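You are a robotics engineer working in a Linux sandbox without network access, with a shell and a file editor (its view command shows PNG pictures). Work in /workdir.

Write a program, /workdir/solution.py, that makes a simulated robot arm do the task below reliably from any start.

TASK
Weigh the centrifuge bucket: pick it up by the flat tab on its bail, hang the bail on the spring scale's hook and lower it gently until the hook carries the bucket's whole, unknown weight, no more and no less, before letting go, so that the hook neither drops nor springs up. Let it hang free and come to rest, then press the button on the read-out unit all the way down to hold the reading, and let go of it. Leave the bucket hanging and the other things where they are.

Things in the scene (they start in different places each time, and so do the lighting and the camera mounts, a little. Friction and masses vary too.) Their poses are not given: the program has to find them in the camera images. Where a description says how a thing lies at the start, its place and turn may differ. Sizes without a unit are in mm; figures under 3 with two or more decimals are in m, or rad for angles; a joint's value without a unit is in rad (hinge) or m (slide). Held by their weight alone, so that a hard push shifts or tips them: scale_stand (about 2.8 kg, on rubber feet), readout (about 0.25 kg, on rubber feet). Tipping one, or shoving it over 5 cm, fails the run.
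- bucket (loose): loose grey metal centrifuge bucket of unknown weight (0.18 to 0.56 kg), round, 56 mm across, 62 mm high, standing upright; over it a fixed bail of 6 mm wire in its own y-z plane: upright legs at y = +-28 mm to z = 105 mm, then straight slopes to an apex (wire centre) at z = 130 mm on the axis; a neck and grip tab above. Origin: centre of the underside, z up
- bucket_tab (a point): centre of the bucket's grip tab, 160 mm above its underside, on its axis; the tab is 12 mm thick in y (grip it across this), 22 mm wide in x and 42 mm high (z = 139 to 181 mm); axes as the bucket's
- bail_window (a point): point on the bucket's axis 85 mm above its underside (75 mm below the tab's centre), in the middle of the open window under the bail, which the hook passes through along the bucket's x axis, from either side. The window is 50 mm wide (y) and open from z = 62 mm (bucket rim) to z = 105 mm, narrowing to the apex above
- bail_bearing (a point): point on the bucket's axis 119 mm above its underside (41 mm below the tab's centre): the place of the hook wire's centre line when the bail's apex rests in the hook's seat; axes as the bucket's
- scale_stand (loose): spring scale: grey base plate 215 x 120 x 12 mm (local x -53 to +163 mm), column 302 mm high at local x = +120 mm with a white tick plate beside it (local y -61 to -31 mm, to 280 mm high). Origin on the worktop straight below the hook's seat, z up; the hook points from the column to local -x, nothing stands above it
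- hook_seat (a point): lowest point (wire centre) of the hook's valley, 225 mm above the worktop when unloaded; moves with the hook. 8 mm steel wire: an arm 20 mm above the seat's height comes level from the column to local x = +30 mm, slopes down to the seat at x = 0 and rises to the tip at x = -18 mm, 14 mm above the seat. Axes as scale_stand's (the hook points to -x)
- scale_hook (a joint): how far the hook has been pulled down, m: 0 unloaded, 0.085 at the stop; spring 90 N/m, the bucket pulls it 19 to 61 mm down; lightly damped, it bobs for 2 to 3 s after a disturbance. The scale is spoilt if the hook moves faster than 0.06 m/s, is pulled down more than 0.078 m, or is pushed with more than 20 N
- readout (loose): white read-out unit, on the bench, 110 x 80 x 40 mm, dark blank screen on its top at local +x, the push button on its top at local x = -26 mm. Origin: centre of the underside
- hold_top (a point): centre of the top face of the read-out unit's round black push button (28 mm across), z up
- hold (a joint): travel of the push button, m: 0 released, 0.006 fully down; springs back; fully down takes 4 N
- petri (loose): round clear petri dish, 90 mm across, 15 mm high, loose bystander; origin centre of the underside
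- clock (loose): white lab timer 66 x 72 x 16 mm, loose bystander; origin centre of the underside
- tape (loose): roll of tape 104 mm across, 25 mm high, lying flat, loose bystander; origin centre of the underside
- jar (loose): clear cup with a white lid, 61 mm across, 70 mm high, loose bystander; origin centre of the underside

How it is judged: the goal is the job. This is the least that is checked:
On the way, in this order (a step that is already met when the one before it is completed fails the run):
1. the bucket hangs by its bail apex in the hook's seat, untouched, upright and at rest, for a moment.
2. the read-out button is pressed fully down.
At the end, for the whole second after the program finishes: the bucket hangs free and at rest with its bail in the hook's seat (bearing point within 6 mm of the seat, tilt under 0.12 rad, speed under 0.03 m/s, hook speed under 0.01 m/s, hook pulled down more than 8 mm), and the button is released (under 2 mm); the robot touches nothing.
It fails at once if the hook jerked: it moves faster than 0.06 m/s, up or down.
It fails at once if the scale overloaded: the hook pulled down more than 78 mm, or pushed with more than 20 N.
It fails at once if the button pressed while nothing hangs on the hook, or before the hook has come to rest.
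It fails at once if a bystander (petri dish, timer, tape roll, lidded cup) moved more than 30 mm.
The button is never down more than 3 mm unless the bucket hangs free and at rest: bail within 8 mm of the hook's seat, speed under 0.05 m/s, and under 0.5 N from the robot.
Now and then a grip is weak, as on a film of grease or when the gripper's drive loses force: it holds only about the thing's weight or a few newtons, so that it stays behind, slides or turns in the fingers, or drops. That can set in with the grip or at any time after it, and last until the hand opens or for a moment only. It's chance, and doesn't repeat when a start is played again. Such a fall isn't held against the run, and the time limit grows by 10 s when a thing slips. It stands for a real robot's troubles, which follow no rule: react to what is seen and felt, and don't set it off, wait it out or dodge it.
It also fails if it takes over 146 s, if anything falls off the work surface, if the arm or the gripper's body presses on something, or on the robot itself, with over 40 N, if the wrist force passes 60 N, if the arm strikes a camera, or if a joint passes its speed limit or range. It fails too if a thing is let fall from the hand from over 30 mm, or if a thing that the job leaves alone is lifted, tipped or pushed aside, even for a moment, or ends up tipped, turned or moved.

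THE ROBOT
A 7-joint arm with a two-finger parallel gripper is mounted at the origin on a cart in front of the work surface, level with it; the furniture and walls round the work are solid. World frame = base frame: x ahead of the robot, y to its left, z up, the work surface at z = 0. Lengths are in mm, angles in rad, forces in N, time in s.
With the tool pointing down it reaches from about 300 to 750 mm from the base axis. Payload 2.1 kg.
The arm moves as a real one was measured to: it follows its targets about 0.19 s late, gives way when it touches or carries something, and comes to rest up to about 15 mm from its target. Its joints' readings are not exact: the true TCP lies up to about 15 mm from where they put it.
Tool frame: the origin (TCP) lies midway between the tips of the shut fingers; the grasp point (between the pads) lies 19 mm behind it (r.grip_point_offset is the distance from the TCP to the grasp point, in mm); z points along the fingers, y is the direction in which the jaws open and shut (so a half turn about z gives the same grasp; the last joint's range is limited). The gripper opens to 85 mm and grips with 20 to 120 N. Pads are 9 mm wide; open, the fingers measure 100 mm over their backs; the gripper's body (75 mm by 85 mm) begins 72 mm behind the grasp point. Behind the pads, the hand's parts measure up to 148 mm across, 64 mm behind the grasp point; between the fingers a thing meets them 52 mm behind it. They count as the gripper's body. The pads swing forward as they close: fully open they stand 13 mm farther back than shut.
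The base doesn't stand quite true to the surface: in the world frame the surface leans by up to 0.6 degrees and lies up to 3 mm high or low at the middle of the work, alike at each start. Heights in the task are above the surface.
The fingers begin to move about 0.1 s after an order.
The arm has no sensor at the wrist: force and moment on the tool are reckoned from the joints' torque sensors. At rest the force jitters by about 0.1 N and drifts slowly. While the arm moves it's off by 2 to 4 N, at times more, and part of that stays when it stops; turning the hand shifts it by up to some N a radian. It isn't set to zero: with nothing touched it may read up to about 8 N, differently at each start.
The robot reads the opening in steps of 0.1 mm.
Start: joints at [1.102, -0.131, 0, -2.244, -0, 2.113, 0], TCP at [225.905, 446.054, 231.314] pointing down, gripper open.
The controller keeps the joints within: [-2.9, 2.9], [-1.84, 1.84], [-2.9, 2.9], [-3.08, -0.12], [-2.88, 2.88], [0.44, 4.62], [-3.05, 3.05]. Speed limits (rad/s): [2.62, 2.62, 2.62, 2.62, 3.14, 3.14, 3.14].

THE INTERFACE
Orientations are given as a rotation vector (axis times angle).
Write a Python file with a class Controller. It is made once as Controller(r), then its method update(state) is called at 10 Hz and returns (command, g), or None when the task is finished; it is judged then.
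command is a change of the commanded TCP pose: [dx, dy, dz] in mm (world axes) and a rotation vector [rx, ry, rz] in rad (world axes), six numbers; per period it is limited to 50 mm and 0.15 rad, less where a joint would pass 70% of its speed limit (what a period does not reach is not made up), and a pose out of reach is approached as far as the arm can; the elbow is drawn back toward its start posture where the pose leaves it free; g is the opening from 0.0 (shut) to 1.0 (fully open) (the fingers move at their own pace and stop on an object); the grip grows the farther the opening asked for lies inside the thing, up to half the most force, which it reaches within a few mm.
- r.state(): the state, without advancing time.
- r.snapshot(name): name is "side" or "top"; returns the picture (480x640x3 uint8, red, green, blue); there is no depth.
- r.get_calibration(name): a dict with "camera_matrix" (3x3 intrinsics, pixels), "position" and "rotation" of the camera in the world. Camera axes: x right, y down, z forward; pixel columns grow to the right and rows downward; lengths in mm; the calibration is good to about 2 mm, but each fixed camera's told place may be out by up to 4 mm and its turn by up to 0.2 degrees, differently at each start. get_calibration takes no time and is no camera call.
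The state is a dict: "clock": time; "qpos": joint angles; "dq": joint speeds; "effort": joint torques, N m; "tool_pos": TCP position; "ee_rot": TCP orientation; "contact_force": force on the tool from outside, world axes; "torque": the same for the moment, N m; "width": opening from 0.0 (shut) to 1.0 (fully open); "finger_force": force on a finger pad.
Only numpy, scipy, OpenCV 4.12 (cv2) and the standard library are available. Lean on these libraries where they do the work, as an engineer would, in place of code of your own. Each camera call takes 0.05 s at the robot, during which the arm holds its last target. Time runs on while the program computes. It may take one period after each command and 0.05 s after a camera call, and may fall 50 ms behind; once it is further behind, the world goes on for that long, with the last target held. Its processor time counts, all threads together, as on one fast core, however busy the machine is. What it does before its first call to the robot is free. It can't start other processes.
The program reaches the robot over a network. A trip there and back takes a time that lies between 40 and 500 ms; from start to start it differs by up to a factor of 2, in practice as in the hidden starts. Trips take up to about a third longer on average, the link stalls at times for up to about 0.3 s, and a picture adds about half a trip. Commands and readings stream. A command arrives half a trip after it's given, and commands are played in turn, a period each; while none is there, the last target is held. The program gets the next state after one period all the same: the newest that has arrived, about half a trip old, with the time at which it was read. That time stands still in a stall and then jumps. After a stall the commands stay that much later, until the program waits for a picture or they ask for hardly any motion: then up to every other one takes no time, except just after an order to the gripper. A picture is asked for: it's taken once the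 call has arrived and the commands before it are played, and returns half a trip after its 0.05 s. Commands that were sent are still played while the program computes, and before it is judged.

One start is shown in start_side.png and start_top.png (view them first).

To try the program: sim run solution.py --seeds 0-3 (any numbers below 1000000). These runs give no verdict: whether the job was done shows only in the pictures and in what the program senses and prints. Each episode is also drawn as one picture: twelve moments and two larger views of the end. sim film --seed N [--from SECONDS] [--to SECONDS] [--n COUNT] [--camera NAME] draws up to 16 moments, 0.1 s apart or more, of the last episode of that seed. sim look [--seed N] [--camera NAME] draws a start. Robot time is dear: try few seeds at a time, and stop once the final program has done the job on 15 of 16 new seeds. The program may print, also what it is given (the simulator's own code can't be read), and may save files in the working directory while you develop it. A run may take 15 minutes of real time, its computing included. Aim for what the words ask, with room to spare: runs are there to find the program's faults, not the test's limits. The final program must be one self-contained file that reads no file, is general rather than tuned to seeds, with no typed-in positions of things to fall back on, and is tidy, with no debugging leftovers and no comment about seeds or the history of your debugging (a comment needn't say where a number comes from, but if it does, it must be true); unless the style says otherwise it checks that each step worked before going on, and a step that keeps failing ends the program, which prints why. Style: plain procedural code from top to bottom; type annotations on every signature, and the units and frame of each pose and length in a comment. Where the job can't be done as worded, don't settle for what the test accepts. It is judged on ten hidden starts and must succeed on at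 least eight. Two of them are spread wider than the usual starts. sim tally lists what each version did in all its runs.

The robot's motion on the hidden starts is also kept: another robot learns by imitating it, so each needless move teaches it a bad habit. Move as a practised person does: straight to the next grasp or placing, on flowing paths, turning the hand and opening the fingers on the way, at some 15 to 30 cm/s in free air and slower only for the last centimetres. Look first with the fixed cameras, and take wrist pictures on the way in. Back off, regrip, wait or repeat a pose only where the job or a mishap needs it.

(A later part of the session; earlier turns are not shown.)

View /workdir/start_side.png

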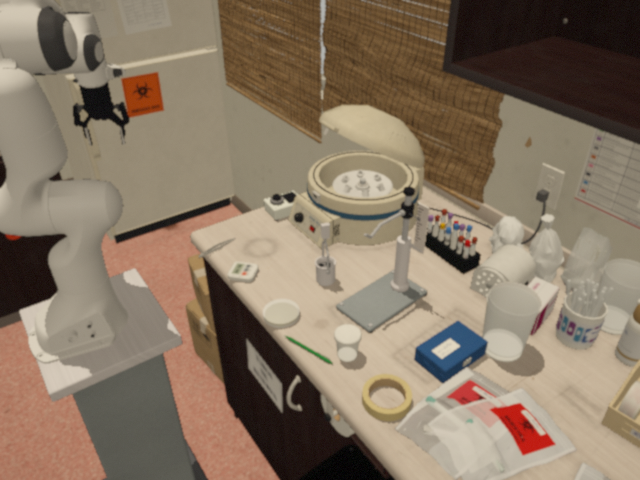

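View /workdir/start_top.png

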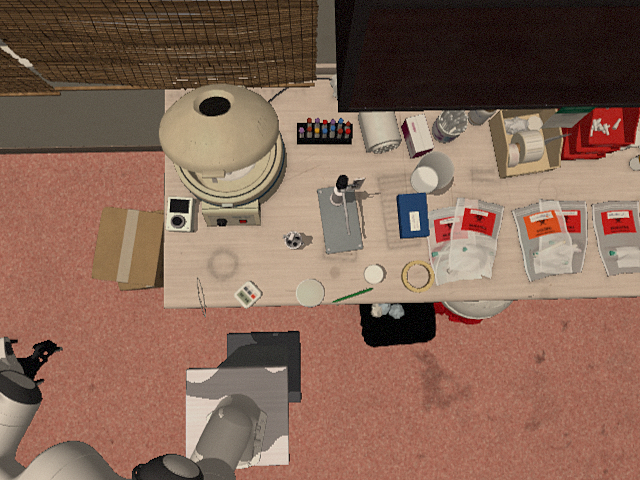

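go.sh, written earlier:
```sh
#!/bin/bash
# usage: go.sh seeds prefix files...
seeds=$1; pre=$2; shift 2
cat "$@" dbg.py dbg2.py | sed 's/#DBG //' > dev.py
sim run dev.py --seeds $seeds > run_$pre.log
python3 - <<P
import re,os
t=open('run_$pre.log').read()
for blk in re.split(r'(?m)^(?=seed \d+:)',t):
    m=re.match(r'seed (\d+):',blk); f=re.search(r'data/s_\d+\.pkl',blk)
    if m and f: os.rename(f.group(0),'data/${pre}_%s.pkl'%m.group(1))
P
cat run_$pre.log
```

```bash
cd /workdir; ls; cat p1.py
```

```bash
cd /workdir; cat p2.py; cat go.sh dbg.py dbg2.py pl3.py
```

```text
a.log
arm.py
b2.py
b3.py
batch.py
cal.py
calobs.pkl
data
dbg.py
dbg2.py
dev.py
dims.py
disc.py
e2.py
exp1.py
exp3.py
f_B.png
f_R.png
f_S.png
fits.pkl
fr.py
go.sh
grab.log
grab.py
hand.py
kin.py
m_side.png
m_top.png
mont.py
p.png
p1.py
p2.py
pics
pl.py
pl2.py
pl3.py
plot.py
raw.pkl
ren.py
run_a.log
run_b.log
run_c.log
run_e2.log
sag.py
show.py
start_side.png
start_top.png
t1.py
t10.py
t11.py
t12.py
t13.py
t2.py
t3.py
t4.py
t5.py
t6.py
t7.py
t8.py
t9.py
util.py
vis.py
wt.py
z.png
z2.png
"""Weigh the centrifuge bucket on the spring scale, then press the hold button.

Lengths are in mm, angles in rad, forces in N and times in s. Poses are 4x4
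matrices in the world (base) frame unless a comment names another frame.
"True" places are those the cameras see; "reported" ones are those the joint
readings give. A Kalman filter ties the two together.
"""
from dataclasses import dataclass, field
from functools import lru_cache
from typing import Any, Callable, Generator, NamedTuple, Sequence

import cv2
import numpy as np
from scipy.ndimage import uniform_filter1d
from scipy.optimize import approx_fprime
from scipy.spatial import ConvexHull
from scipy.spatial.transform import Rotation

cv2.setNumThreads(1)

Array = np.ndarray
Numbers = Sequence[float] | Array
Steps = Generator[Array, None, Any]  # yields one command per period
PoseOf = Callable[[Array], Array]    # filter state -> pose


class Mishap(Exception):
    """A step went wrong in a way that a new attempt may mend; the message says how."""


class Failure(Exception):
    """The job cannot be finished; the message says why."""


# ---------------------------------------------------------------- geometry

def pose(position: Numbers = (0, 0, 0), rotvec: Numbers = (0, 0, 0)) -> Array:
    """Pose from a position (mm) and a rotation vector (rad)."""
    matrix = np.eye(4)
    matrix[:3, :3] = cv2.Rodrigues(np.array(rotvec, float))[0]
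    matrix[:3, 3] = position
    return matrix


def apply(frame: Array, points: Numbers) -> Array:
    """Points given in a frame (mm), expressed in its parent."""
    return np.asarray(points) @ frame[:3, :3].T + frame[:3, 3]


def heading(frame: Array) -> float:
    """Direction of a frame's x axis about the vertical (rad)."""
    return float(np.arctan2(frame[1, 0], frame[0, 0]))


def nearest_half_turn(angle: float, to: float) -> float:
    """The angle plus the whole number of half turns that is closest to another (rad)."""
    return angle + np.pi * round((to - angle) / np.pi)


# Each joint's frame in the one before it at zero angle (mm, rad).
LINKS = [pose(p, (twist * np.pi / 2, 0, 0)) for p, twist in (
    ((0, 0, 333), 0), ((0, 0, 0), -1), ((0, -316, 0), 1), ((82.5, 0, 0), 1),
    ((-82.5, 384, 0), -1), ((0, 0, 0), 1), ((88, 0, 0), 1))]
TCP_IN_LAST_LINK = pose((0, 0, 298.426))


def link_pose(joints: Array) -> Array:
    """Pose of the link after the given leading joints (rad)."""
    frame = np.eye(4)
    for link, angle in zip(LINKS, joints):
        frame = frame @ link @ pose(rotvec=(0, 0, angle))
    return frame


# ---------------------------------------------------------------- shapes

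class Solid(NamedTuple):
    """A convex piece of a model, in the model's frame (mm)."""
    planes: Array    # faces: outward normal and offset
    points: Array    # samples along the edges
    tangents: Array  # the stretch of edge that each sample stands for
    normals: Array   # the two faces that meet at each sample


Model = list[Solid]


def solid(vertices: Any) -> Solid:
    """Convex hull of the vertices, its edges sampled about every 3 mm."""
    hull = ConvexHull(np.array(vertices, float))
    faces = hull.equations[:, :3]
    points, tangents, normals = [], [], []
    for face, (corners, neighbours) in enumerate(zip(hull.simplices, hull.neighbors)):
        for k, other in enumerate(neighbours):
            if other > face and faces[face] @ faces[other] < 0.9999:
                a, b = hull.points[[corners[k - 1], corners[k - 2]]]
                count = max(1, round(np.linalg.norm(b - a) / 3))
                points += [a + (b - a) * (i + 0.5) / count for i in range(count)]
                tangents += [(b - a) / count] * count
                normals += [faces[[face, other]]] * count
    planes = np.unique(hull.equations.round(6), axis=0)
    return Solid(planes, np.array(points), np.array(tangents), np.array(normals))


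def box(xs: Numbers, ys: Numbers, zs: Numbers) -> Solid:
    """Box between the given limits (mm)."""
    return solid([(x, y, z) for x in xs for y in ys for z in zs])


def rod(start: Numbers, end: Numbers, radius: float) -> Solid:
    """Cylinder between two points (mm)."""
    across = np.linalg.svd(np.subtract(end, start)[None])[2][1:]
    angles = np.linspace(0, 2 * np.pi, 24 if radius > 8 else 10, endpoint=False)
    ring = radius * np.c_[np.cos(angles), np.sin(angles)] @ across
    return solid(np.vstack([ring + start, ring + end]))


def bar(start: Array, end: Array, radius: float, half_width: float) -> Array:
    """Vertices of a round-ended link between two (y, z) points, extruded in x (mm)."""
    angles = np.arange(8) * np.pi / 4 + np.arctan2(*(end - start)[::-1])
    ring = radius * np.c_[np.cos(angles), np.sin(angles)]
    return np.array([(x, y, z) for x in (-half_width, half_width)
                     for y, z in np.vstack([ring + start, ring + end])])


@lru_cache
def gripper_model(opening: int) -> Model:
    """The black parts of the gripper at an opening (mm), in the tool frame."""
    swing = np.arcsin((opening / 2 - 5.5) / 57.5)
    inner_root, outer_root = np.array([13.2, -119.7]), np.array([30.6, -125.7])
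    inner_end = inner_root + 57.5 * np.array([np.sin(swing), np.cos(swing)])
    knuckle = outer_root + 32.1 * np.array([np.cos(0.51 - swing), np.sin(0.51 - swing)])
    outer_end = inner_end + (18, -6.5)
    finger = [bar(inner_root, inner_end, 5, 15), bar(outer_root, knuckle, 4, 6),
              bar(knuckle, outer_end, 5.5, 11), bar(outer_end, inner_end, 5.5, 10.5)]
    palm = [(x, side * y, z) for x in (-12, 12) for side in (-1, 1)
            for y, z in ((35, -150), (37, -121), (25, -98))]
    flange = rod((0, 0, -260), (0, 0, -188), 44)  # hides the body's top but is not matched itself
    flange = Solid(flange.planes, *(part[:0] for part in flange[1:]))
    return [flange, rod((0, 0, -190), (0, 0, -144), 37), solid(palm)] + [
        solid(part * (1, side, 1)) for part in finger for side in (-1, 1)]


# Models in each thing's own frame (mm); sizes the task leaves out were read off pictures.
CUP = [rod((0, 0, 0), (0, 0, 58), 25.5), rod((0, 0, 58), (0, 0, 62), 28),
       rod((0, 0, 62), (0, 0, 62.1), 22.5)]
BAIL = [piece for y in (-28, 28) for piece in (
    rod((0, y, 55), (0, y, 105), 3), rod((0, y, 105), (0, 0, 130), 3))]
BELOW_TAB = CUP + BAIL
BUCKET = BELOW_TAB + [box((-11, 11), (-6, 6), (139, 181))]
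PLATE = [box((-53, 163), (-60, 60), (0, 12))]
COLUMN = [rod((120, 0, 22), (120, 0, 160), 17), rod((120, 0, 160), (120, 0, 291), 7),
          rod((120, 0, 229), (120, 0, 261), 15), rod((120, 0, 291), (120, 0, 302), 12.5)]
READOUT = [box((-55, 55), (-40, 40), (1, 40)), box((3.5, 45.5), (-29, 29), (40, 40.5)),
           rod((-26, 0, 40), (-26, 0, 50), 21), rod((-26, 0, 50), (-26, 0, 62), 14)]
WRIST_DISC = [rod((88, 72.7, 0.5), (88.015, 72.8, 0.5), 34)]  # dark cap, in link 6's frame

SEAT = np.array([0.0, 0.0, 225.0])     # unloaded hook seat, stand frame (mm)
BEARING = np.array([0.0, 0.0, 119.0])  # bail's bearing point, bucket frame (mm)
BUTTON = np.array([-26.0, 0.0, 62.5])  # top of the button, read-out frame (mm)
MAX_OPENING = 85.0                     # mm


def outline(model: Model, eye: Array, rim_only: bool = False) -> tuple[Array, Array]:
    """Edge samples and tangents visible from the eye, all in the model's frame (mm).

    With rim_only, edges in front of the model itself are left out too.
    """
    points, tangents, normals = (np.concatenate(part) for part in list(zip(*model))[1:])
    rays = eye - points
    rays /= np.linalg.norm(rays, axis=1, keepdims=True)
    facing = np.einsum("nkj,nj->nk", normals, rays) > 0
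    keep = facing[:, 0] != facing[:, 1]
    if not rim_only:
        keep |= facing.all(axis=1) & ((normals[:, 0] * normals[:, 1]).sum(axis=1) < 0.6)
    points, tangents, rays = points[keep], tangents[keep], rays[keep]
    clear = np.ones(len(points), bool)
    for piece in model:
        height = points @ piece.planes[:, :3].T + piece.planes[:, 3] + 0.3
        rate = rays @ piece.planes[:, :3].T + 1e-12
        enter = np.where(rate < 0, -height / rate, -np.inf).max(axis=1)
        leave = np.where(rate > 0, -height / rate, np.inf).min(axis=1)
        clear &= (enter if rim_only else np.maximum(enter, 0)) >= leave
    return points[clear], tangents[clear]


# ---------------------------------------------------------------- what is known

# Layout of the filter's state.
CAMERA = {"top": slice(0, 6), "side": slice(6, 12)}  # error of the told pose, own frame (mm, rad)
JOINTS = slice(12, 19)      # true minus reported joint angles (rad)
SURFACE = slice(19, 22)     # height at the middle of the work (mm), lean about x and y (rad)
AT_READOUT = slice(22, 25)  # x, y (mm) and heading (rad) on the surface
AT_STAND = slice(25, 28)
AT_BUCKET = slice(28, 31)
SLIP = slice(31, 34)        # shift along x and z (mm), turn about y (rad) in the fingers
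HANGING = slice(34, 37)     # the hanging bucket's bearing point from the unloaded seat (mm)

# The joint errors and the surface start from values calibrated with the two cameras.
STATE_START = np.r_[np.zeros(12), -0.001, 0.003, 0.006, -0.003, 0.022, -0.012, 0.04,
                    -1.5, -0.009, 0.005, np.zeros(15)]
STATE_SPREAD = np.r_[([2.5] * 3 + [0.0022] * 3) * 2, [0.002] * 7, 1.2, 0.002, 0.002, np.zeros(15)]
WORK_MIDDLE = np.array([520.0, -100.0, 0.0])  # mm


@dataclass
class Belief:
    """Mean and covariance of the filter's state."""
    mean: Array = field(default_factory=STATE_START.copy)
    cov: Array = field(default_factory=lambda: np.diag(STATE_SPREAD ** 2))


def reset(belief: Belief, part: slice, mean: Numbers, spread: Numbers) -> None:
    """Forget a part of the state and start it afresh."""
    belief.mean[part] = mean
    belief.cov[part, :] = belief.cov[:, part] = 0
    belief.cov[part, part] = np.diag(np.square(spread))


def on_surface(state: Array, place: Numbers) -> Array:
    """Pose of a thing that stands at x, y (mm) and heading (rad) on the surface."""
    height, lean_x, lean_y = state[SURFACE]
    surface = pose(WORK_MIDDLE + (0, 0, height), (lean_x, lean_y, 0))
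    return surface @ pose((place[0], place[1], 0) - WORK_MIDDLE, (0, 0, place[2]))


def standing_pose(state: Array) -> Array:
    """Pose of the bucket when it stands on the bench."""
    return on_surface(state, state[AT_BUCKET])


def hanging_pose(state: Array) -> Array:
    """Pose of the bucket when it hangs on the hook."""
    return on_surface(state, state[AT_STAND]) @ pose(SEAT + state[HANGING] - BEARING)


def tool_pose(state: Array, joints: Array) -> Array:
    """True tool pose at the reported joint angles (rad)."""
    return link_pose(joints + state[JOINTS]) @ TCP_IN_LAST_LINK


def bucket_in_tool(state: Array, joints_at_grasp: Array) -> Array:
    """Pose of the gripped bucket in the tool frame; the jaws centre it and square it up."""
    tool = tool_pose(state, joints_at_grasp)
    bucket = np.linalg.inv(tool) @ standing_pose(state)
    x, _, z = apply(bucket, (0, 0, 160))
    slip_x, slip_z, turn = state[SLIP]
    pitch = np.arctan2(-bucket[0, 2], -bucket[2, 2]) + turn
    return pose((x + slip_x, 0, z + slip_z), (0, pitch, 0)) @ pose((0, 0, 160), (np.pi, 0, 0))


# ---------------------------------------------------------------- vision

class View(NamedTuple):
    """One picture with its calibration."""
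    name: str
    grey: Array        # square root of the brightness
    gradients: Array   # xx, xy and yy products of the colour gradients
    intrinsics: Array  # pixels
    camera: Array      # told pose
    reading: dict      # the robot's state at that moment


class Edges(NamedTuple):
    """A model's outline in a picture (pixels)."""
    pixels: Array
    normals: Array
    lengths: Array
    centre: Array  # middle of the outline in the model's frame (mm)


def take_view(r: Any, name: str) -> View:
    """Take a picture and prepare it for matching edges."""
    picture, reading, told = r.snapshot(name), r.state(), r.get_calibration(name)
    image = np.sqrt(picture.astype(np.float32) + 10)
    smooth = cv2.GaussianBlur(image, (0, 0), 0.6)
    gx = cv2.Sobel(smooth, -1, 1, 0, ksize=1, scale=0.5)
    gy = cv2.Sobel(smooth, -1, 0, 1, ksize=1, scale=0.5)
    average = np.full((1, 3), 1 / 3, np.float32)
    gradients = cv2.merge([cv2.transform(g, average) for g in (gx * gx, gx * gy, gy * gy)])
    return View(name, cv2.transform(image, average), gradients,
                np.array(told["camera_matrix"]), pose(told["position"], told["rotation"]), reading)


def camera_pose(state: Array, view: View) -> Array:
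    """The camera's pose, corrected for what has been learnt of its error."""
    error = state[CAMERA[view.name]]
    return view.camera @ pose(error[:3], error[3:])


def project(state: Array, view: View, points: Array) -> Array:
    """Pixels of world points (mm)."""
    camera = camera_pose(state, view)
    rays = (points - camera[:3, 3]) @ camera[:3, :3] @ view.intrinsics.T
    return rays[..., :2] / rays[..., 2:]


def model_edges(state: Array, view: View, model: Model, frame: Array,
                rim_only: bool = False) -> Edges:
    """The outline that the model shows in the view when it stands at the pose."""
    eye = apply(np.linalg.inv(frame), camera_pose(state, view)[:3, 3])
    points, tangents = outline(model, eye, rim_only)
    pixels = project(state, view, apply(frame, points))
    along = project(state, view, apply(frame, points + tangents)) - pixels
    lengths = np.linalg.norm(along, axis=1) + 1e-9
    normals = along[:, ::-1] * (1, -1) / lengths[:, None]
    return Edges(pixels, normals, lengths, np.average(points, axis=0, weights=lengths))


def edge_support(view: View, edges: Edges, shifts: Array) -> Array:
    """For each shift (pixels) and sample, how well a picture edge runs along it (up to 1.4)."""
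    at = (edges.pixels + shifts[:, None]).astype(np.float32)
    xx, xy, yy = cv2.split(cv2.remap(view.gradients, at, None, cv2.INTER_CUBIC))
    nx, ny = edges.normals.T.astype(np.float32)
    across = np.maximum(xx * nx * nx + 2 * xy * nx * ny + yy * ny * ny, 0)
    along = np.maximum(xx + yy - across, 0)
    excess = np.sqrt(across + 0.002) - 0.7 * np.sqrt(along + 0.002)
    return excess / (0.7 * np.sqrt(across + along) + 0.25)


def edge_score(view: View, edges: Edges, shifts: Array) -> Array:
    """Mean support of the whole outline for each shift (pixels)."""
    return edge_support(view, edges, shifts) @ edges.lengths / edges.lengths.sum()


def square_grid(reach: float, step: float) -> Array:
    """Points of a square grid about the origin."""
    line = np.arange(-reach, reach + step / 2, step)
    return np.stack(np.meshgrid(line, line), axis=-1).reshape(-1, 2)


def observe(belief: Belief, view: View, model: Model, pose_of: PoseOf,
            least_score: float = 0.3, rim_only: bool = False) -> bool:
    """Look for a model where it may be and, if it is there, update the belief."""
    edges = model_edges(belief.mean, view, model, pose_of(belief.mean), rim_only)
    jacobian = approx_fprime(
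        belief.mean, lambda s: project(s, view, apply(pose_of(s), edges.centre)), 1e-5)
    spread = jacobian @ belief.cov @ jacobian.T
    shifts = square_grid(24, 0.75)
    gate = np.linalg.inv(spread + 0.4 * np.eye(2))
    surprise = np.einsum("ni,ij,nj->n", shifts, gate, shifts)
    shifts, surprise = shifts[surprise < 14], surprise[surprise < 14]
    shift = shifts[(edge_score(view, edges, shifts) - 0.01 * surprise).argmax()]
    for spacing in (0.25, 0.06):
        shifts = shift + square_grid(3 * spacing, spacing)
        scores = edge_score(view, edges, shifts)
        shift = shifts[scores.argmax()]
    #DBG dbg_obs(belief, view, model, edges, shift, scores.max(), spread, pose_of, least_score)
    if scores.max() < least_score:
        return False
    weights = edge_support(view, edges, shift[None])[0].clip(0, 1) * edges.lengths
    noise = np.linalg.inv(edges.normals.T * weights @ edges.normals) + 0.25 ** 2 * np.eye(2)
    gain = belief.cov @ jacobian.T @ np.linalg.inv(spread + noise)
    belief.mean += gain @ shift
    belief.cov -= gain @ (spread + noise) @ gain.T
    return True


PLAN_STEP = 3.5  # mm per cell of the plan view, which covers the bench within reach
PLAN = np.stack(np.meshgrid(np.arange(270, 800, PLAN_STEP), np.arange(-620, 440, PLAN_STEP)), -1)


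def plan_view(state: Array, top: View, height: float) -> Array:
    """The top picture resampled onto the level plane at a height (mm)."""
    pixels = project(state, top, np.dstack([PLAN, np.full(PLAN.shape[:2], height)]))
    return cv2.remap(top.grey, pixels.astype(np.float32), None, cv2.INTER_LINEAR,
                     borderMode=cv2.BORDER_REPLICATE)


def peaks(response: Array, count: int) -> list[tuple[int, int]]:
    """Row and column of the strongest separate peaks of a plan-view response."""
    rows, columns = np.nonzero(response == cv2.dilate(response, np.ones((9, 9))))
    best = np.argsort(-response[rows, columns])[:count]
    return list(zip(rows[best], columns[best]))


def flat_candidates(state: Array, top: View, model: Model, height: float,
                    headings: Array) -> list[Array]:
    """Likely places (x, y in mm, heading) of a flat model whose top is at the height (mm)."""
    plan = plan_view(state, top, height)
    slope = (cv2.Sobel(plan, -1, 1, 0) + 1j * cv2.Sobel(plan, -1, 0, 1)) / 8
    doubled = slope ** 2 / (np.abs(slope) ** 2 + 0.25 ** 2)  # the same for either contrast
    layers = [cv2.GaussianBlur(part.copy(), (0, 0), 0.8) for part in (doubled.real, doubled.imag)]
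    points, tangents = (part @ (1, 1j, 0) for part in outline(model, np.array([0, 0, 1e5])))
    half = int(np.abs(points).max() / PLAN_STEP) + 2
    responses = []
    for turn in np.exp(1j * headings):
        cells = points * turn / PLAN_STEP + half * (1 + 1j)
        kernel = np.zeros((2 * half + 1,) * 2, np.complex64)
        np.add.at(kernel, (np.rint(cells.imag).astype(int), np.rint(cells.real).astype(int)),
                  -(tangents * turn) ** 2 / (np.abs(tangents) + 1e-9))
        responses.append(cv2.filter2D(layers[0], -1, kernel.real.copy())
                         + cv2.filter2D(layers[1], -1, kernel.imag.copy()))
    stack = np.array(responses)
    return [np.r_[PLAN[row, column], headings[stack[:, row, column].argmax()]]
            for row, column in peaks(stack.max(axis=0), 6)]


def ground_shifts(state: Array, view: View, place: Array, offsets: Array) -> Array:
    """How far a thing at x, y moves in the picture (pixels) for level offsets (mm)."""
    middle = np.array([place[0], place[1], 60.0])
    moved = middle + np.pad(offsets, ((0, 0), (0, 1)))
    return project(state, view, moved) - project(state, view, middle)


def cup_candidates(state: Array, views: list[View]) -> list[Array]:
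    """Likely places (x, y in mm, heading 0) of the bucket's round cup."""
    response = np.zeros(PLAN.shape[:2], np.float32)
    size = 38
    for row, column in np.ndindex(-(-PLAN.shape[0] // size), -(-PLAN.shape[1] // size)):
        tile = np.s_[row * size:(row + 1) * size, column * size:(column + 1) * size]
        cells = PLAN[tile].reshape(-1, 2)
        place = np.r_[cells.mean(axis=0), 0]
        for view in views:
            edges = model_edges(state, view, CUP, on_surface(state, place))
            sparse = Edges(*(part[::4] for part in edges[:3]), edges.centre)
            scores = edge_score(view, sparse, ground_shifts(state, view, place, cells - place[:2]))
            response[tile] += np.sqrt(scores.clip(0)).reshape(response[tile].shape)
    button = apply(on_surface(state, state[AT_READOUT]), BUTTON)
    response[np.linalg.norm(PLAN - button[:2], axis=2) < 50] = 0
    response[np.linalg.norm(PLAN, axis=2) > 780] = 0
    return [np.r_[PLAN[cell], 0] for cell in peaks(response, 8)]


def best_place(state: Array, views: list[View], model: Model, places: list[Array],
               turns: Numbers, offsets: Array) -> tuple[float, Array]:
    """Best mean score and place (x, y, heading) among places varied by turns and offsets (mm)."""
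    best = (-np.inf, places[0])
    for place in places:
        shifts = [ground_shifts(state, view, place, offsets) for view in views]
        for turn in turns:
            frame = on_surface(state, place + (0, 0, turn))
            scores = np.mean([edge_score(view, model_edges(state, view, model, frame), shift)
                              for view, shift in zip(views, shifts)], axis=0)
            if scores.max() > best[0]:
                best = (scores.max(), place + np.r_[offsets[scores.argmax()], turn])
    return best


def find_fixtures(belief: Belief, top: View, side: View) -> bool:
    """Find the read-out unit and the scale's stand."""
    for part, pieces, height, headings in (
            (AT_READOUT, [READOUT], 40, np.arange(-np.pi, np.pi, 0.16)),
            (AT_STAND, [PLATE, COLUMN], 12, np.arange(-1.5, 1.51, 0.07))):
        model = sum(pieces, [])
        places = flat_candidates(belief.mean, top, pieces[0], height, headings)
        _, place = best_place(belief.mean, [top], model, places, [0], square_grid(6, 2))
        for step in (0.03, 0.008):
            score, place = best_place(belief.mean, [top], model, [place],
                                      step * np.arange(-2, 3), square_grid(100 * step, 33 * step))
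        #DBG print('fixture', round(score, 2), place.round(2))
        if score < 0.45:
            return False
        reset(belief, part, place, (4, 4, 0.008))
        for view in (top, side):
            for piece in pieces:
                observe(belief, view, piece, lambda s: on_surface(s, s[part]))
    return True


def find_bucket(belief: Belief, top: View, side: View) -> bool:
    """Find the bucket standing upright on the bench."""
    views = [top, side]
    rough = [best_place(belief.mean, views, BUCKET, [place], (0, np.pi / 2), square_grid(4, 2))
             for place in cup_candidates(belief.mean, views)]
    places = [place for _, place in sorted(rough, key=lambda found: -found[0])[:3]]
    _, place = best_place(belief.mean, views, BUCKET, places, np.arange(0, np.pi, 0.26),
                          square_grid(2, 2))
    score, place = best_place(belief.mean, views, BUCKET, [place], np.arange(-0.2, 0.21, 0.04),
                              square_grid(2, 0.67))
    #DBG print('bucket', round(score, 2), place.round(2), np.round([q[0] for q in rough], 2))
    if score < 0.37:
        return False
    reset(belief, AT_BUCKET, place, (1.2, 1.2, 0.05))
    for view in views:
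        observe(belief, view, BUCKET, standing_pose)
    return True


def observe_gripper(belief: Belief, view: View) -> bool:
    """Correct the joint errors from the gripper's silhouette."""
    model = gripper_model(round(MAX_OPENING * min(view.reading["width"], 1)))
    return observe(belief, view, model, lambda s: tool_pose(s, view.reading["qpos"]), 0.4, True)


def observe_hand(belief: Belief, top: View, side: View) -> bool:
    """Correct the joint errors from the gripper and from the dark disc on top of the wrist."""
    gripper_seen = observe_gripper(belief, side)
    disc_seen = observe(belief, top, WRIST_DISC,
                        lambda s: link_pose((top.reading["qpos"] + s[JOINTS])[:6]), 0.7)
    return gripper_seen or disc_seen
```

```text

# ---------------------------------------------------------------- motion

PERIOD = 0.1          # s
TRAVEL_SPEED = 260.0  # mm/s

Leg = tuple[Array, float]  # goal and speed (mm/s)


@dataclass
class Arm:
    """The robot as the program tracks it. A goal is a true TCP x, y, z (mm) and heading (rad)."""
    r: Any
    reading: dict
    sent: Array                   # commanded tool pose
    goals: list[Array]            # the goal of each period so far
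    belief: Belief = field(default_factory=Belief)
    opening: float = MAX_OPENING  # commanded (mm)
    misread: Array = field(default_factory=lambda: np.zeros(6))  # reported less true (mm, rad)
    trim: Array = field(default_factory=lambda: np.zeros(2))     # x, y against friction (mm)
    lag: int = 7                  # periods from a command to the reading that shows it
    stale: int = 0                # periods for which the reading has not been renewed
    loaded: bool = False          # the tab should be between the fingers


def goal_pose(arm: Arm, goal: Array) -> Array:
    """True pose of the tool at a goal, pointing square at the surface."""
    lean = np.r_[arm.belief.mean[SURFACE][1:], 0]
    return pose(goal[:3], lean) @ pose(rotvec=(0, 0, goal[3])) @ pose(rotvec=(np.pi, 0, 0))


def difference(to: Array, start: Array) -> Array:
    """Shift (mm) and turn (rad) from one pose to another, in world axes."""
    turn = Rotation.from_matrix(to[:3, :3] @ start[:3, :3].T).as_rotvec()
    return np.r_[to[:3, 3] - start[:3, 3], turn]


def true_tool(arm: Arm) -> Array:
    """True tool pose at the newest reading."""
    return tool_pose(arm.belief.mean, arm.reading["qpos"])


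def shortfall(arm: Arm) -> Array:
    """From the true TCP to the goal that it should have reached by now (mm)."""
    return arm.goals[-arm.lag - arm.stale][:3] - true_tool(arm)[:3, 3]


def finger_gap(arm: Arm) -> float:
    """Measured opening (mm)."""
    return arm.reading["width"] * MAX_OPENING


def step(arm: Arm, goal: Array) -> Steps:
    """Command a goal for one period."""
    if arm.loaded and finger_gap(arm) < 6:
        raise Mishap("the tab slid out of the fingers")
    reported = pose(arm.reading["tool_pos"], arm.reading["ee_rot"])
    arm.misread += 0.4 * (difference(reported, true_tool(arm)) - arm.misread)
    target = goal_pose(arm, goal)
    target[:3, 3] += arm.misread[:3] + np.r_[arm.trim, 0]
    target[:3, :3] = pose(rotvec=arm.misread[3:])[:3, :3] @ target[:3, :3]
    command = difference(target, arm.sent)
    arm.sent = target
    arm.goals.append(goal)
    yield command


def hold(arm: Arm, periods: int) -> Steps:
    """Keep the present goal."""
    for _ in range(periods):
        yield from step(arm, arm.goals[-1])


def path(start: Array, legs: list[Leg]) -> Array:
    """Goals for each period along the legs, with rounded corners and ends."""
    corners = np.array([start] + [goal for goal, _ in legs])
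    moves = np.diff(corners, axis=0)
    durations = np.maximum(np.linalg.norm(moves[:, :3], axis=1) / [speed for _, speed in legs],
                           np.abs(moves[:, 3]) / 1.1)
    times = np.r_[0, np.cumsum(durations + 1e-6)]
    ticks = np.arange(-PERIOD, times[-1] + 3 * PERIOD, PERIOD)
    goals = np.array([np.interp(ticks, times, column) for column in corners.T]).T
    return uniform_filter1d(goals, 5, axis=0, mode="nearest")


def move(arm: Arm, legs: list[Leg]) -> Steps:
    """Follow the legs in one flowing motion."""
    for goal in path(arm.goals[-1], legs):
        yield from step(arm, goal)


def polar_offset(goal: Array, outward: float, leftward: float) -> Array:
    """World x, y of an offset along and across the line from the base to a goal (mm)."""
    x, y = goal[:2] / np.linalg.norm(goal[:2])
    return np.array([outward * x - leftward * y, outward * y + leftward * x])


def on_plumb_line(arm: Arm) -> bool:
    """Whether the newest reading is fresh and was made well into a vertical motion."""
    recent = np.array(arm.goals[-arm.lag - 3:])
    return not arm.stale and bool(np.ptp(recent[:, :2], axis=0).max() < 1.5)


def steer(arm: Arm) -> None:
    """Trim away a share of the arm's level error."""
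    arm.trim = np.clip(arm.trim + 0.5 / arm.lag * shortfall(arm)[:2], -15, 15)


def look(arm: Arm) -> Steps:
    """Let the arm stop and return the top and side views."""
    yield from hold(arm, 3)
    top, side = take_view(arm.r, "top"), take_view(arm.r, "side")
    arm.reading, arm.stale = side.reading, 0
    arm.goals += [arm.goals[-1]] * arm.lag
    return top, side


# ---------------------------------------------------------------- feeling the load

SPRING = 0.09         # the scale's stiffness (N/mm)
ARM_GIVE = 1.95       # how far the arm sags under a load at the hook (mm/N)
PAD_STIFFNESS = 35.0  # finger force per mm of opening (N/mm)
BAIL_LEVER = 0.215    # from the flange, about which moments are read, to the bearing point (m)


@dataclass
class Grip:
    """What was measured with the empty hand on the way down to the tab."""
    joints: Array  # reported angles when the fingers shut (rad)
    tare: float    # vertical force (N)
    sag: float     # how far the TCP stayed below its goal (mm)
    jitter: Array  # changes of the wrench from reading to reading


def wrench(arm: Arm) -> Array:
    """Force (N) and moment (N m) on the tool, in the tool's axes."""
    axes = pose(rotvec=arm.reading["ee_rot"])[:3, :3]
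    return np.r_[arm.reading["contact_force"] @ axes, arm.reading["torque"] @ axes]


def side_load_weights(jitter: Array) -> tuple[Array, Array]:
    """Matrix from a wrench to the side force on the bail, and the wrench of 1 N of lift.

    The six channels err together, so weighting them by the covariance of their
    jitter reads a side force far better than the force channels alone do.
    """
    per_newton = np.vstack([np.eye(3), np.cross((0, 0, BAIL_LEVER), np.eye(3)).T])
    sideways, lift = per_newton[:, :2], -per_newton[:, 2]
    noise = np.cov(jitter.T) + 0.2 ** 2 * np.outer(lift, lift) + 1e-6 * np.eye(6)
    weighted = np.linalg.solve(noise, sideways).T
    return np.linalg.solve(weighted @ sideways, weighted), lift


# ---------------------------------------------------------------- the job

GRASP_HEIGHT = 143.0   # TCP above the bucket's underside (mm): the pads cover the tab
CLEAR_OPENING = 45.0   # mm
THREAD_HEIGHT = 40.0   # bearing point's goal above the seat (mm); the loaded arm hangs 10 lower
STAND_OFF = 52.0       # bail in front of the seat before it passes over the tip (mm)
LOWERING_SPEED = 13.0  # mm/s
ATTEMPTS = 4


def survey(arm: Arm) -> None:
    """Find the things and the hand in the fixed cameras, and time the link."""
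    for _ in range(2):
        asked = arm.r.state()["clock"]
        top, side = take_view(arm.r, "top"), take_view(arm.r, "side")
        trip = ((side.reading["clock"] - asked) / 2 - 0.05) / 1.5
        arm.lag = round((np.clip(trip, 0.04, 0.6) + 0.36) / PERIOD)
        arm.belief = Belief()
        #DBG print('trip', trip, arm.lag)
        if find_fixtures(arm.belief, top, side) and find_bucket(arm.belief, top, side):
            if any([observe_gripper(arm.belief, view) for view in (side, top)]):
                return
    raise Failure("the bucket, the scale, the read-out unit or the hand is not to be seen")


def pick_up(arm: Arm) -> Steps:
    """Go down over the tab and grip it. Returns the Grip."""
    #DBG TAG('approach')
    state = arm.belief.mean
    between = (arm.goals[-1][3] + 3 * state[AT_STAND][2]) / 4
    turn = state[AT_BUCKET][2] = nearest_half_turn(state[AT_BUCKET][2], between)
    grasp = np.r_[apply(standing_pose(state), (0, 0, GRASP_HEIGHT)), turn]
    legs = [(grasp + (0, 0, height, 0), speed)
            for height, speed in ((90, TRAVEL_SPEED), (50, 140), (25, 60), (0, 28))]
    arm.opening = CLEAR_OPENING
    arm.trim = polar_offset(grasp, 3.6, 1.5)  # what friction takes on the way down
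    goals = path(arm.goals[-1], legs)
    wrenches, forces = [], []
    for index, goal in enumerate([*goals, *[grasp] * arm.lag]):
        if index >= len(goals):
            arm.opening += (16 - CLEAR_OPENING) / arm.lag
        yield from step(arm, goal)
        if not arm.stale:
            wrenches.append(wrench(arm))
        if on_plumb_line(arm) and goal[2] < grasp[2] + 50:
            forces.append(arm.reading["contact_force"][2])
            steer(arm)
    #DBG TAG('close')
    yield from shut_on_tab(arm)
    #DBG print('grip', finger_gap(arm), arm.reading['finger_force'], 'short', shortfall(arm), 'tare', np.mean(forces), len(forces))
    arm.loaded = True
    return Grip(arm.reading["qpos"], float(np.mean(forces)), shortfall(arm)[2],
                np.diff(wrenches, axis=0))


def shut_on_tab(arm: Arm) -> Steps:
    """Shut the fingers, anew if the grip comes out weak."""
    for _ in range(3):
        for opening in (13, 11, 0):
            arm.opening = opening
            yield from hold(arm, 1)
        for waited in range(2 * arm.lag + 3):
            yield from hold(arm, 1)
            if waited >= arm.lag - 2 and arm.reading["finger_force"] > 35:
                break
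        if not 8 < finger_gap(arm) < 14:
            raise Mishap("the fingers missed the tab")
        if arm.reading["finger_force"] > 35:
            return
        arm.opening = 25
        yield from hold(arm, 4)
    raise Mishap("the grip stays weak")


def hook_goal(arm: Arm, grip: Grip, offset: Numbers) -> Array:
    """Goal that puts the bearing point at an offset from the unloaded seat (stand frame, mm)."""
    state = arm.belief.mean
    stand = on_surface(state, state[AT_STAND])
    tool = goal_pose(arm, np.r_[0, 0, 0, heading(stand)])
    bearing = apply(tool @ bucket_in_tool(state, grip.joints), BEARING)
    return np.r_[apply(stand, SEAT + offset) - bearing, heading(stand)]


def carry_to_hook(arm: Arm, grip: Grip) -> Steps:
    """Bring the bucket in front of the hook and measure how it now sits in the hand."""
    #DBG TAG('carry')
    belief = arm.belief
    reset(belief, SLIP, 0, (1.5, 9, 0.025))
    stand = on_surface(belief.mean, belief.mean[AT_STAND])
    x, y, _ = apply(np.linalg.inv(stand), arm.goals[-1][:3])
    legs = [(arm.goals[-1] + (0, 0, 85, 0), 150)]
    if x > -STAND_OFF:
        beside_tip = (-STAND_OFF, np.clip(y, -60, 60), THREAD_HEIGHT)
        legs.append((hook_goal(arm, grip, beside_tip), TRAVEL_SPEED))
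    legs.append((hook_goal(arm, grip, (-STAND_OFF, 0, THREAD_HEIGHT)), 200))
    yield from move(arm, legs)
    for _ in range(3):
        top, side = yield from look(arm)
        observe_hand(belief, top, side)
        if observe(belief, side, BELOW_TAB, lambda s: tool_pose(s, side.reading["qpos"])
                   @ bucket_in_tool(s, grip.joints)):
            #DBG NOTES['grasp'] = grip.joints; print('in tool', bucket_in_tool(belief.mean, grip.joints)[:3, 3], 'slip', belief.mean[SLIP] * [1, 1, 100], 'sag', shortfall(arm))
            return
        reset(belief, SLIP, (0, 10, 0), (4, 10, 0.08))
    yield from hold(arm, 1)
    raise Failure("the fingers hold something, but the bucket is not seen below them")


def thread_hook(arm: Arm, grip: Grip) -> Steps:
    """Pass the bail over the tip and sink toward the seat. Returns the wrenches read meanwhile."""
    #DBG TAG('thread')
    over_seat = hook_goal(arm, grip, (0, 0, THREAD_HEIGHT))
    seated = hook_goal(arm, grip, (0, 0, 0))
    arm.trim = polar_offset(seated, 6.0, -2.0)  # what friction and the load take on the way down
    wrenches = []
    for goal in path(arm.goals[-1], [(over_seat, 80), (seated - (0, 0, 15, 0), LOWERING_SPEED)]):
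        yield from step(arm, goal)
        if not arm.stale:
            wrenches.append(wrench(arm))
        if on_plumb_line(arm) and goal[2] < over_seat[2] - 10:
            steer(arm)
        if true_tool(arm)[2, 3] < seated[2] + 6:
            return np.array(wrenches)
    raise Mishap("the bail does not go down to the hook's seat")


def load_spring(arm: Arm, grip: Grip, free_wrenches: Array) -> Steps:
    """Lower until the spring carries the whole weight, giving way to any side force.

    The weight is the spring's pull plus the load still in the hand. That load
    is read from the force and, more finely once at rest, from the arm's sag.
    """
    #DBG TAG('load')
    touch = hook_goal(arm, grip, (0, 0, 0))[2]
    unloaded_sag = grip.sag + 0.4  # mm; friction holds the arm up a little less out here
    weights, lift = side_load_weights(np.vstack([grip.jitter, np.diff(free_wrenches, axis=0)]))
    untouched = free_wrenches[-10:].mean(axis=0)
    by_force = []

    def spring_pull() -> float:
        return SPRING * max(touch - true_tool(arm)[2, 3], 0)

    def balance_height(trust_in_sag: float) -> float:
        by_sag = spring_pull() + (shortfall(arm)[2] - unloaded_sag) / ARM_GIVE
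        weight = trust_in_sag * by_sag + (1 - trust_in_sag) * np.mean(by_force)
        #DBG NOTES.setdefault('est', []).append((by_sag, np.mean(by_force), spring_pull(), shortfall(arm)[2]))
        return touch - np.clip(weight, 1.2, 5.8) / SPRING + unloaded_sag

    def sink(drop: float) -> Steps:
        if not arm.stale:
            side_force = weights @ (wrench(arm) - untouched - spring_pull() * lift)
            arm.trim += 0.7 / arm.lag * true_tool(arm)[:2, :2] @ side_force.clip(-2, 2)
        arm.trim += polar_offset(arm.goals[-1], -0.04 * drop, 0)  # unloaded, the arm reaches out
        yield from step(arm, arm.goals[-1] - (0, 0, drop, 0))

    while not by_force or arm.goals[-1][2] > balance_height(0.5) + 5:
        by_force.append(spring_pull() + grip.tare - arm.reading["contact_force"][2])
        yield from sink(LOWERING_SPEED * PERIOD)
    #DBG TAG('feel')
    yield from hold(arm, arm.lag + 3)
    height = balance_height(0.8)
    #DBG NOTES.update(touch=touch, gsag=grip.sag); print('by sag, force, pull, sag', np.array(NOTES['est'][-1]), 'to go', arm.goals[-1][2] - height)
    while arm.goals[-1][2] > height + 0.4:
        yield from sink(0.8)
    if spring_pull() < 0.5:
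        raise Mishap("the hook does not take the weight")


def hand_over(arm: Arm) -> Steps:
    """Ease the grip so slowly that the last of the load slides onto the hook, then open."""
    #DBG TAG('ease')
    arm.loaded = False
    arm.opening = 11.8  # mm: a light grip on the 12 mm tab
    yield from hold(arm, arm.lag + 1)
    openings = [arm.opening] * 50
    forces = []
    boost = 1.0
    while arm.opening < 30 and (len(forces) < 3 or max(forces[-3:]) > 0.04):
        forces.append(arm.reading["finger_force"])
        eased = arm.opening - openings[-arm.lag - arm.stale]
        rate = 1.6 * (forces[-1] - PAD_STIFFNESS * eased - 0.4)  # N/s
        if len(forces) > arm.lag + 3 and not arm.stale and forces[-1] < 2:
            # A tab that leans on one finger follows it, so the force falls far more slowly.
            falling = (forces[-3] - forces[-1]) / (2 * PERIOD)
            boost *= 1.3 if falling < 0.2 + 0.1 * forces[-1] else 0.8 if falling > 0.8 else 1
            boost = float(np.clip(boost, 1, 250))
        arm.opening += max(rate, 0.35 * boost) * PERIOD / PAD_STIFFNESS
        openings.append(arm.opening)
        yield from hold(arm, 1)
    #DBG TAG('open'); print('released at', arm.opening, len(forces), 'depth', NOTES['touch'] - true_tool(arm)[2, 3]); NOTES['qrel'] = arm.reading['qpos']
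    for opening in np.linspace(arm.opening + 1, CLEAR_OPENING, 4):
        arm.opening = opening
        yield from hold(arm, 1)


def button_goal(arm: Arm, height: float, turn: float) -> Array:
    """Goal with the fingertips a height (mm) above the button's top, at a heading (rad)."""
    readout = on_surface(arm.belief.mean, arm.belief.mean[AT_READOUT])
    return np.r_[apply(readout, BUTTON + (0, 0, height)), turn]


def go_to_button(arm: Arm, rise: float) -> Steps:
    """Rise (mm) and move over the button, shutting the fingers once clear of the tab."""
    #DBG TAG('to button')
    start = arm.goals[-1]
    stand = on_surface(arm.belief.mean, arm.belief.mean[AT_STAND])
    button = button_goal(arm, 0, 0)[:2]
    gaps = button - apply(stand, [(0, 0, 0), (120, 0, 0)])[:, :2]  # from hook and column
    gap = min(gaps, key=np.linalg.norm)
    # Close to the scale, the hand turns its narrow side to it.
    turn = float(np.arctan2(gap[1], gap[0])) if np.linalg.norm(gap) < 150 else start[3]
    hover = button_goal(arm, 18, turn)
    away = button - start[:2]
    distance = np.linalg.norm(away) + 1e-6
    risen = start + (0, 0, rise, 0)
    clear = risen + np.r_[away * min(1, 90 / distance), -5, 0]
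    legs = [(risen, 120), (clear, 200), (hover + (0, 0, 55, 0), TRAVEL_SPEED), (hover, 150)]
    for goal in path(start, legs):
        if np.linalg.norm(goal[:2] - start[:2]) >= min(60, distance / 2):
            arm.opening = 0
        yield from step(arm, goal)


def hangs_at_rest(arm: Arm, side: View) -> bool:
    """Whether the bucket hangs below the seat; waits until successive pictures agree."""
    belief = arm.belief
    previous = None
    for _ in range(20):
        reset(belief, HANGING, (0, 0, -40), (2.5, 2.5, 9))
        if not observe(belief, side, BELOW_TAB, hanging_pose, 0.36):
            return False
        pixel = project(belief.mean, side, hanging_pose(belief.mean)[:3, 3])
        if previous is not None and np.linalg.norm(pixel - previous) < 0.6:
            #DBG NOTES['end'] = belief.mean.copy(); 'qrel' in NOTES and print('hanging', belief.mean[HANGING], 'bearing at release', apply(np.linalg.inv(hanging_pose(belief.mean) @ pose(BEARING)), apply(tool_pose(belief.mean, NOTES['qrel']) @ bucket_in_tool(belief.mean, NOTES['grasp']), BEARING)))
            return True
        previous, side = pixel, take_view(arm.r, "side")
    raise Failure("the bucket on the hook does not come to rest")


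def recover(arm: Arm) -> Steps:
    """Let go and see where the bucket is. Returns whether it hangs on the hook after all."""
    #DBG TAG('recover')
    belief = arm.belief
    gripping = finger_gap(arm) > 6 and arm.reading["finger_force"] > 0
    if gripping and arm.loaded:
        raise Failure("the bucket is stuck between hand and hook, and letting go would drop it")
    arm.loaded = False
    arm.opening = CLEAR_OPENING
    start = arm.goals[-1]
    yield from hold(arm, 2)
    yield from move(arm, [(np.r_[start[:2], max(start[2] + 10, 215), start[3]], 150)])
    _, side = yield from look(arm)
    reset(belief, AT_BUCKET, belief.mean[AT_BUCKET], (2, 2, 0.05))
    #DBG PICS.append((_, side))
    if observe(belief, side, BUCKET, standing_pose, 0.4):
        return False

    # Draw the hand back until it hides the bench from neither camera.
    azimuth = max(np.arctan2(start[1], start[0]), -0.2)
    aside = np.array([330 * np.cos(azimuth), 330 * np.sin(azimuth), 310, start[3]])
    yield from move(arm, [(np.r_[start[:2], 310, start[3]], 150), (aside, TRAVEL_SPEED)])
    top, side = yield from look(arm)
    #DBG PICS.append((top, side))
    if hangs_at_rest(arm, side):
        return True
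    if not find_bucket(belief, top, side):
        raise Failure("the bucket neither hangs on the hook nor stands upright on the bench")
    stand = on_surface(belief.mean, belief.mean[AT_STAND])
    hook = apply(np.linalg.inv(standing_pose(belief.mean)) @ stand,
                 np.linspace((-22, 0, 235), (140, 0, 235), 20))
    if np.any((np.abs(hook[:, 0]) < 42) & (np.abs(hook[:, 1]) < 78)):
        raise Failure("the bucket stands under the hook, where the hand cannot reach it")
    return False


def press_button(arm: Arm) -> Steps:
    """Push the button to its stop, 6 mm down, and let go of it."""
    #DBG TAG('press')
    turn = arm.goals[-1][3]
    for depth in (21, 26, 30):  # mm; all but the button's travel is the arm giving way
        arm.trim += shortfall(arm)[:2]
        free = arm.reading["contact_force"][2]
        yield from move(arm, [(button_goal(arm, 5, turn), 45), (button_goal(arm, -depth, turn), 28)])
        yield from hold(arm, arm.lag)
        force = arm.reading["contact_force"][2] - free
        travel = button_goal(arm, 0, turn)[2] - true_tool(arm)[2, 3]
        #DBG print('press', force, travel, shortfall(arm))
        yield from move(arm, [(button_goal(arm, 30, turn), 100)])
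        if force > 7 and 2 < travel < 10.5:
            yield from hold(arm, arm.lag)
            if true_tool(arm)[2, 3] < button_goal(arm, 5, turn)[2]:
                raise Failure("the fingers do not come off the button")
            return
        observe_hand(arm.belief, *(yield from look(arm)))
    raise Failure("the button does not go down to its stop")


def weigh_bucket(arm: Arm) -> Steps:
    """The whole job."""
    survey(arm)
    for _ in range(ATTEMPTS):
        try:
            grip = yield from pick_up(arm)
            yield from carry_to_hook(arm, grip)
            free_wrenches = yield from thread_hook(arm, grip)
            yield from load_spring(arm, grip, free_wrenches)
            yield from hand_over(arm)
            yield from go_to_button(arm, rise=70)
            top, side = yield from look(arm)
            observe_hand(arm.belief, top, side)
            if hangs_at_rest(arm, side):
                break
            raise Mishap("the bucket is not on the hook")
        except Mishap as mishap:
            print(f"Mishap: {mishap}.")
        if (yield from recover(arm)):
            yield from go_to_button(arm, rise=0)
            observe_hand(arm.belief, *(yield from look(arm)))
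            break
    else:
        raise Failure(f"the bucket could not be hung in {ATTEMPTS} attempts")
    yield from press_button(arm)
    print(f"Done: the bucket pulls the hook down {-arm.belief.mean[HANGING][2]:.0f} mm.")


class Controller:
    """Runs weigh_bucket one period at a time."""

    def __init__(self, r: Any) -> None:
        reading = r.state()
        start = pose(reading["tool_pos"], reading["ee_rot"])
        self.arm = Arm(r, reading, start, [np.r_[start[:3, 3], heading(start)]] * 50)
        self.steps = weigh_bucket(self.arm)

    def update(self, state: dict) -> tuple[Array, float] | None:
        arm = self.arm
        if state["clock"] > arm.reading["clock"]:
            arm.reading, arm.stale = state, 0
        else:
            arm.stale = min(arm.stale + 1, 20)
        try:
            return next(self.steps), arm.opening / MAX_OPENING
        except StopIteration:
            return None
        except Failure as failure:
            print(f"Stopped: {failure}.")
            return None
#!/bin/bash
# usage: go.sh seeds prefix files...
seeds=$1; pre=$2; shift 2
cat "$@" dbg.py dbg2.py | sed 's/#DBG //' > dev.py
sim run dev.py --seeds $seeds > run_$pre.log
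python3 - <<P
import re,os
t=open('run_$pre.log').read()
for blk in re.split(r'(?m)^(?=seed \d+:)',t):
    m=re.match(r'seed (\d+):',blk); f=re.search(r'data/s_\d+\.pkl',blk)
    if m and f: os.rename(f.group(0),'data/${pre}_%s.pkl'%m.group(1))
P
cat run_$pre.log

# ---- dev only
import pickle as _pk, time as _time
OBS=[]; QUIET=False
def _mname(model):
    for k,v in globals().items():
        if v is model and k.isupper(): return k
    return 'GRIP' if len(model)==11 else 'other'
def dbg_obs(belief, view, model, edges, shift, score, spread, pose_of, least):
    OBS.append(dict(name=_mname(model),view=view.name,px=edges.pixels+shift,shift=shift,score=score,spread=spread,centre=edges.centre,uv=project(belief.mean,view,apply(pose_of(belief.mean),edges.centre))+shift,grey=view.grey,ok=score>=least,mean=belief.mean.copy(),qpos=view.reading['qpos'],clock=view.reading['clock'],K=view.intrinsics,C=view.camera))
    if not QUIET: print('   obs %-10s %-4s score %.2f shift %s sd %s%s'%(_mname(model),view.name,score,shift.round(2),np.sqrt(np.diag(spread)).round(2),'' if score>=least else ' REJECTED'))
np.set_printoptions(suppress=True,linewidth=200,precision=2)
LOG=[]; PICS=[]; TAGS=[]; _ARM=None; NOTES={}
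def TAG(t): TAGS.append((len(LOG),t)); print('[%.1f] %s'%(_ARM.reading['clock'],t))
_C=Controller
class Controller(_C):
    def __init__(s,r):
        global _ARM
        _C.__init__(s,r); _ARM=s.arm
    def update(s,st):
        try: out=_C.update(s,st)
        except Exception:
            import traceback; print(traceback.format_exc()); out=None
        a=s.arm; LOG.append(dict(st,goal=a.goals[-1],rep=st['tool_pos'],tool_pos=tool_pose(a.belief.mean,st['qpos'])[:3,3],rrot=st['ee_rot'],ee_rot=Rotation.from_matrix(tool_pose(a.belief.mean,st['qpos'])[:3,:3]).as_rotvec(),sent=a.sent,opening=a.opening,trim=a.trim.copy(),lag=a.lag))
        if out is None:
            for o in OBS:
                c=o['px'].mean(0).astype(int); lo=np.maximum(c-60,0); o['grey']=o['grey'][lo[1]:c[1]+60,lo[0]:c[0]+60].copy(); o['px']=o['px']-lo; o['lo']=lo
            name='data/s_%d.pkl'%_time.time_ns(); print(name)
            _pk.dump(dict(log=LOG,tags=TAGS,obs=OBS,notes=NOTES,pics=[[tuple(v) if isinstance(v,View) else v for v in p] for p in PICS]),open(name,'wb'))
        return out
import sys,glob
from util import *; from plot import plot
rows=[]; N=170
for f in sys.argv[1:]:
    d=load(f); L=d['log']; T={n:k for k,n in d['tags']}; lag=L[-1]['lag']
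    A=lambda k:np.array([l[k] for l in L]); Rm=R.from_rotvec(A('rrot')); F=Rm.inv().apply(A('contact_force')); M=Rm.inv().apply(A('torque'))
    idx=np.r_[0:T['close'],T['carry']+lag+8:T['thread']+15]; idx=idx[:-1][np.diff(idx)==1]; dF=F[idx+1]-F[idx]; dM=M[idx+1]-M[idx]
    X=np.zeros((len(dF),3,3)); X[:,0,1]=dF[:,2];X[:,0,2]=-dF[:,1];X[:,1,0]=-dF[:,2];X[:,1,2]=dF[:,0];X[:,2,0]=dF[:,1];X[:,2,1]=-dF[:,0]
    r=np.linalg.lstsq(X.reshape(-1,3),dM.ravel(),rcond=None)[0]; c=M-np.cross(r,F); dep=d['notes']['touch']-A('tool_pos')[:,2]
    k0=T['thread']+np.argmax(dep[T['thread']:]>-6); c-=c[k0-8:k0].mean(0); dd=np.array([0,0,.215])-r
    dz=-.09*dep.clip(0); dz[T['open']-10:]=.09*d['notes']['end'][36]
    Fx=(c[:,1]+dd[0]*dz)/dd[2]; Fy=(dd[1]*dz-c[:,0])/dd[2]; s=np.arange(k0-15,k0-15+N).clip(0,T['to button']+4); F0=F-F[k0-8:k0].mean(0)
    tw=c@dd/dd[2]*50; G=A("goal"); e=Rm.inv().apply(A('tool_pos')-np.vstack([G[:1]]*lag+[G[:-lag]])[:,:3]); B=e+Rm.inv().apply(Rm.apply([0,0,24]))*0
    rows.append((f+' clean Fx(r) Fy(g); finger(b); depth/10(or); err x(mag) y(teal) twist x50(blk)  r=%s'%(r*1000).round(),np.c_[Fx,Fy,A('finger_force').clip(0,14),dep/10,e[:,:2],tw][s].clip(-8,14)))
plot(np.arange(N)/10,rows,'p.png',H=min(400,1700//len(rows)))
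```

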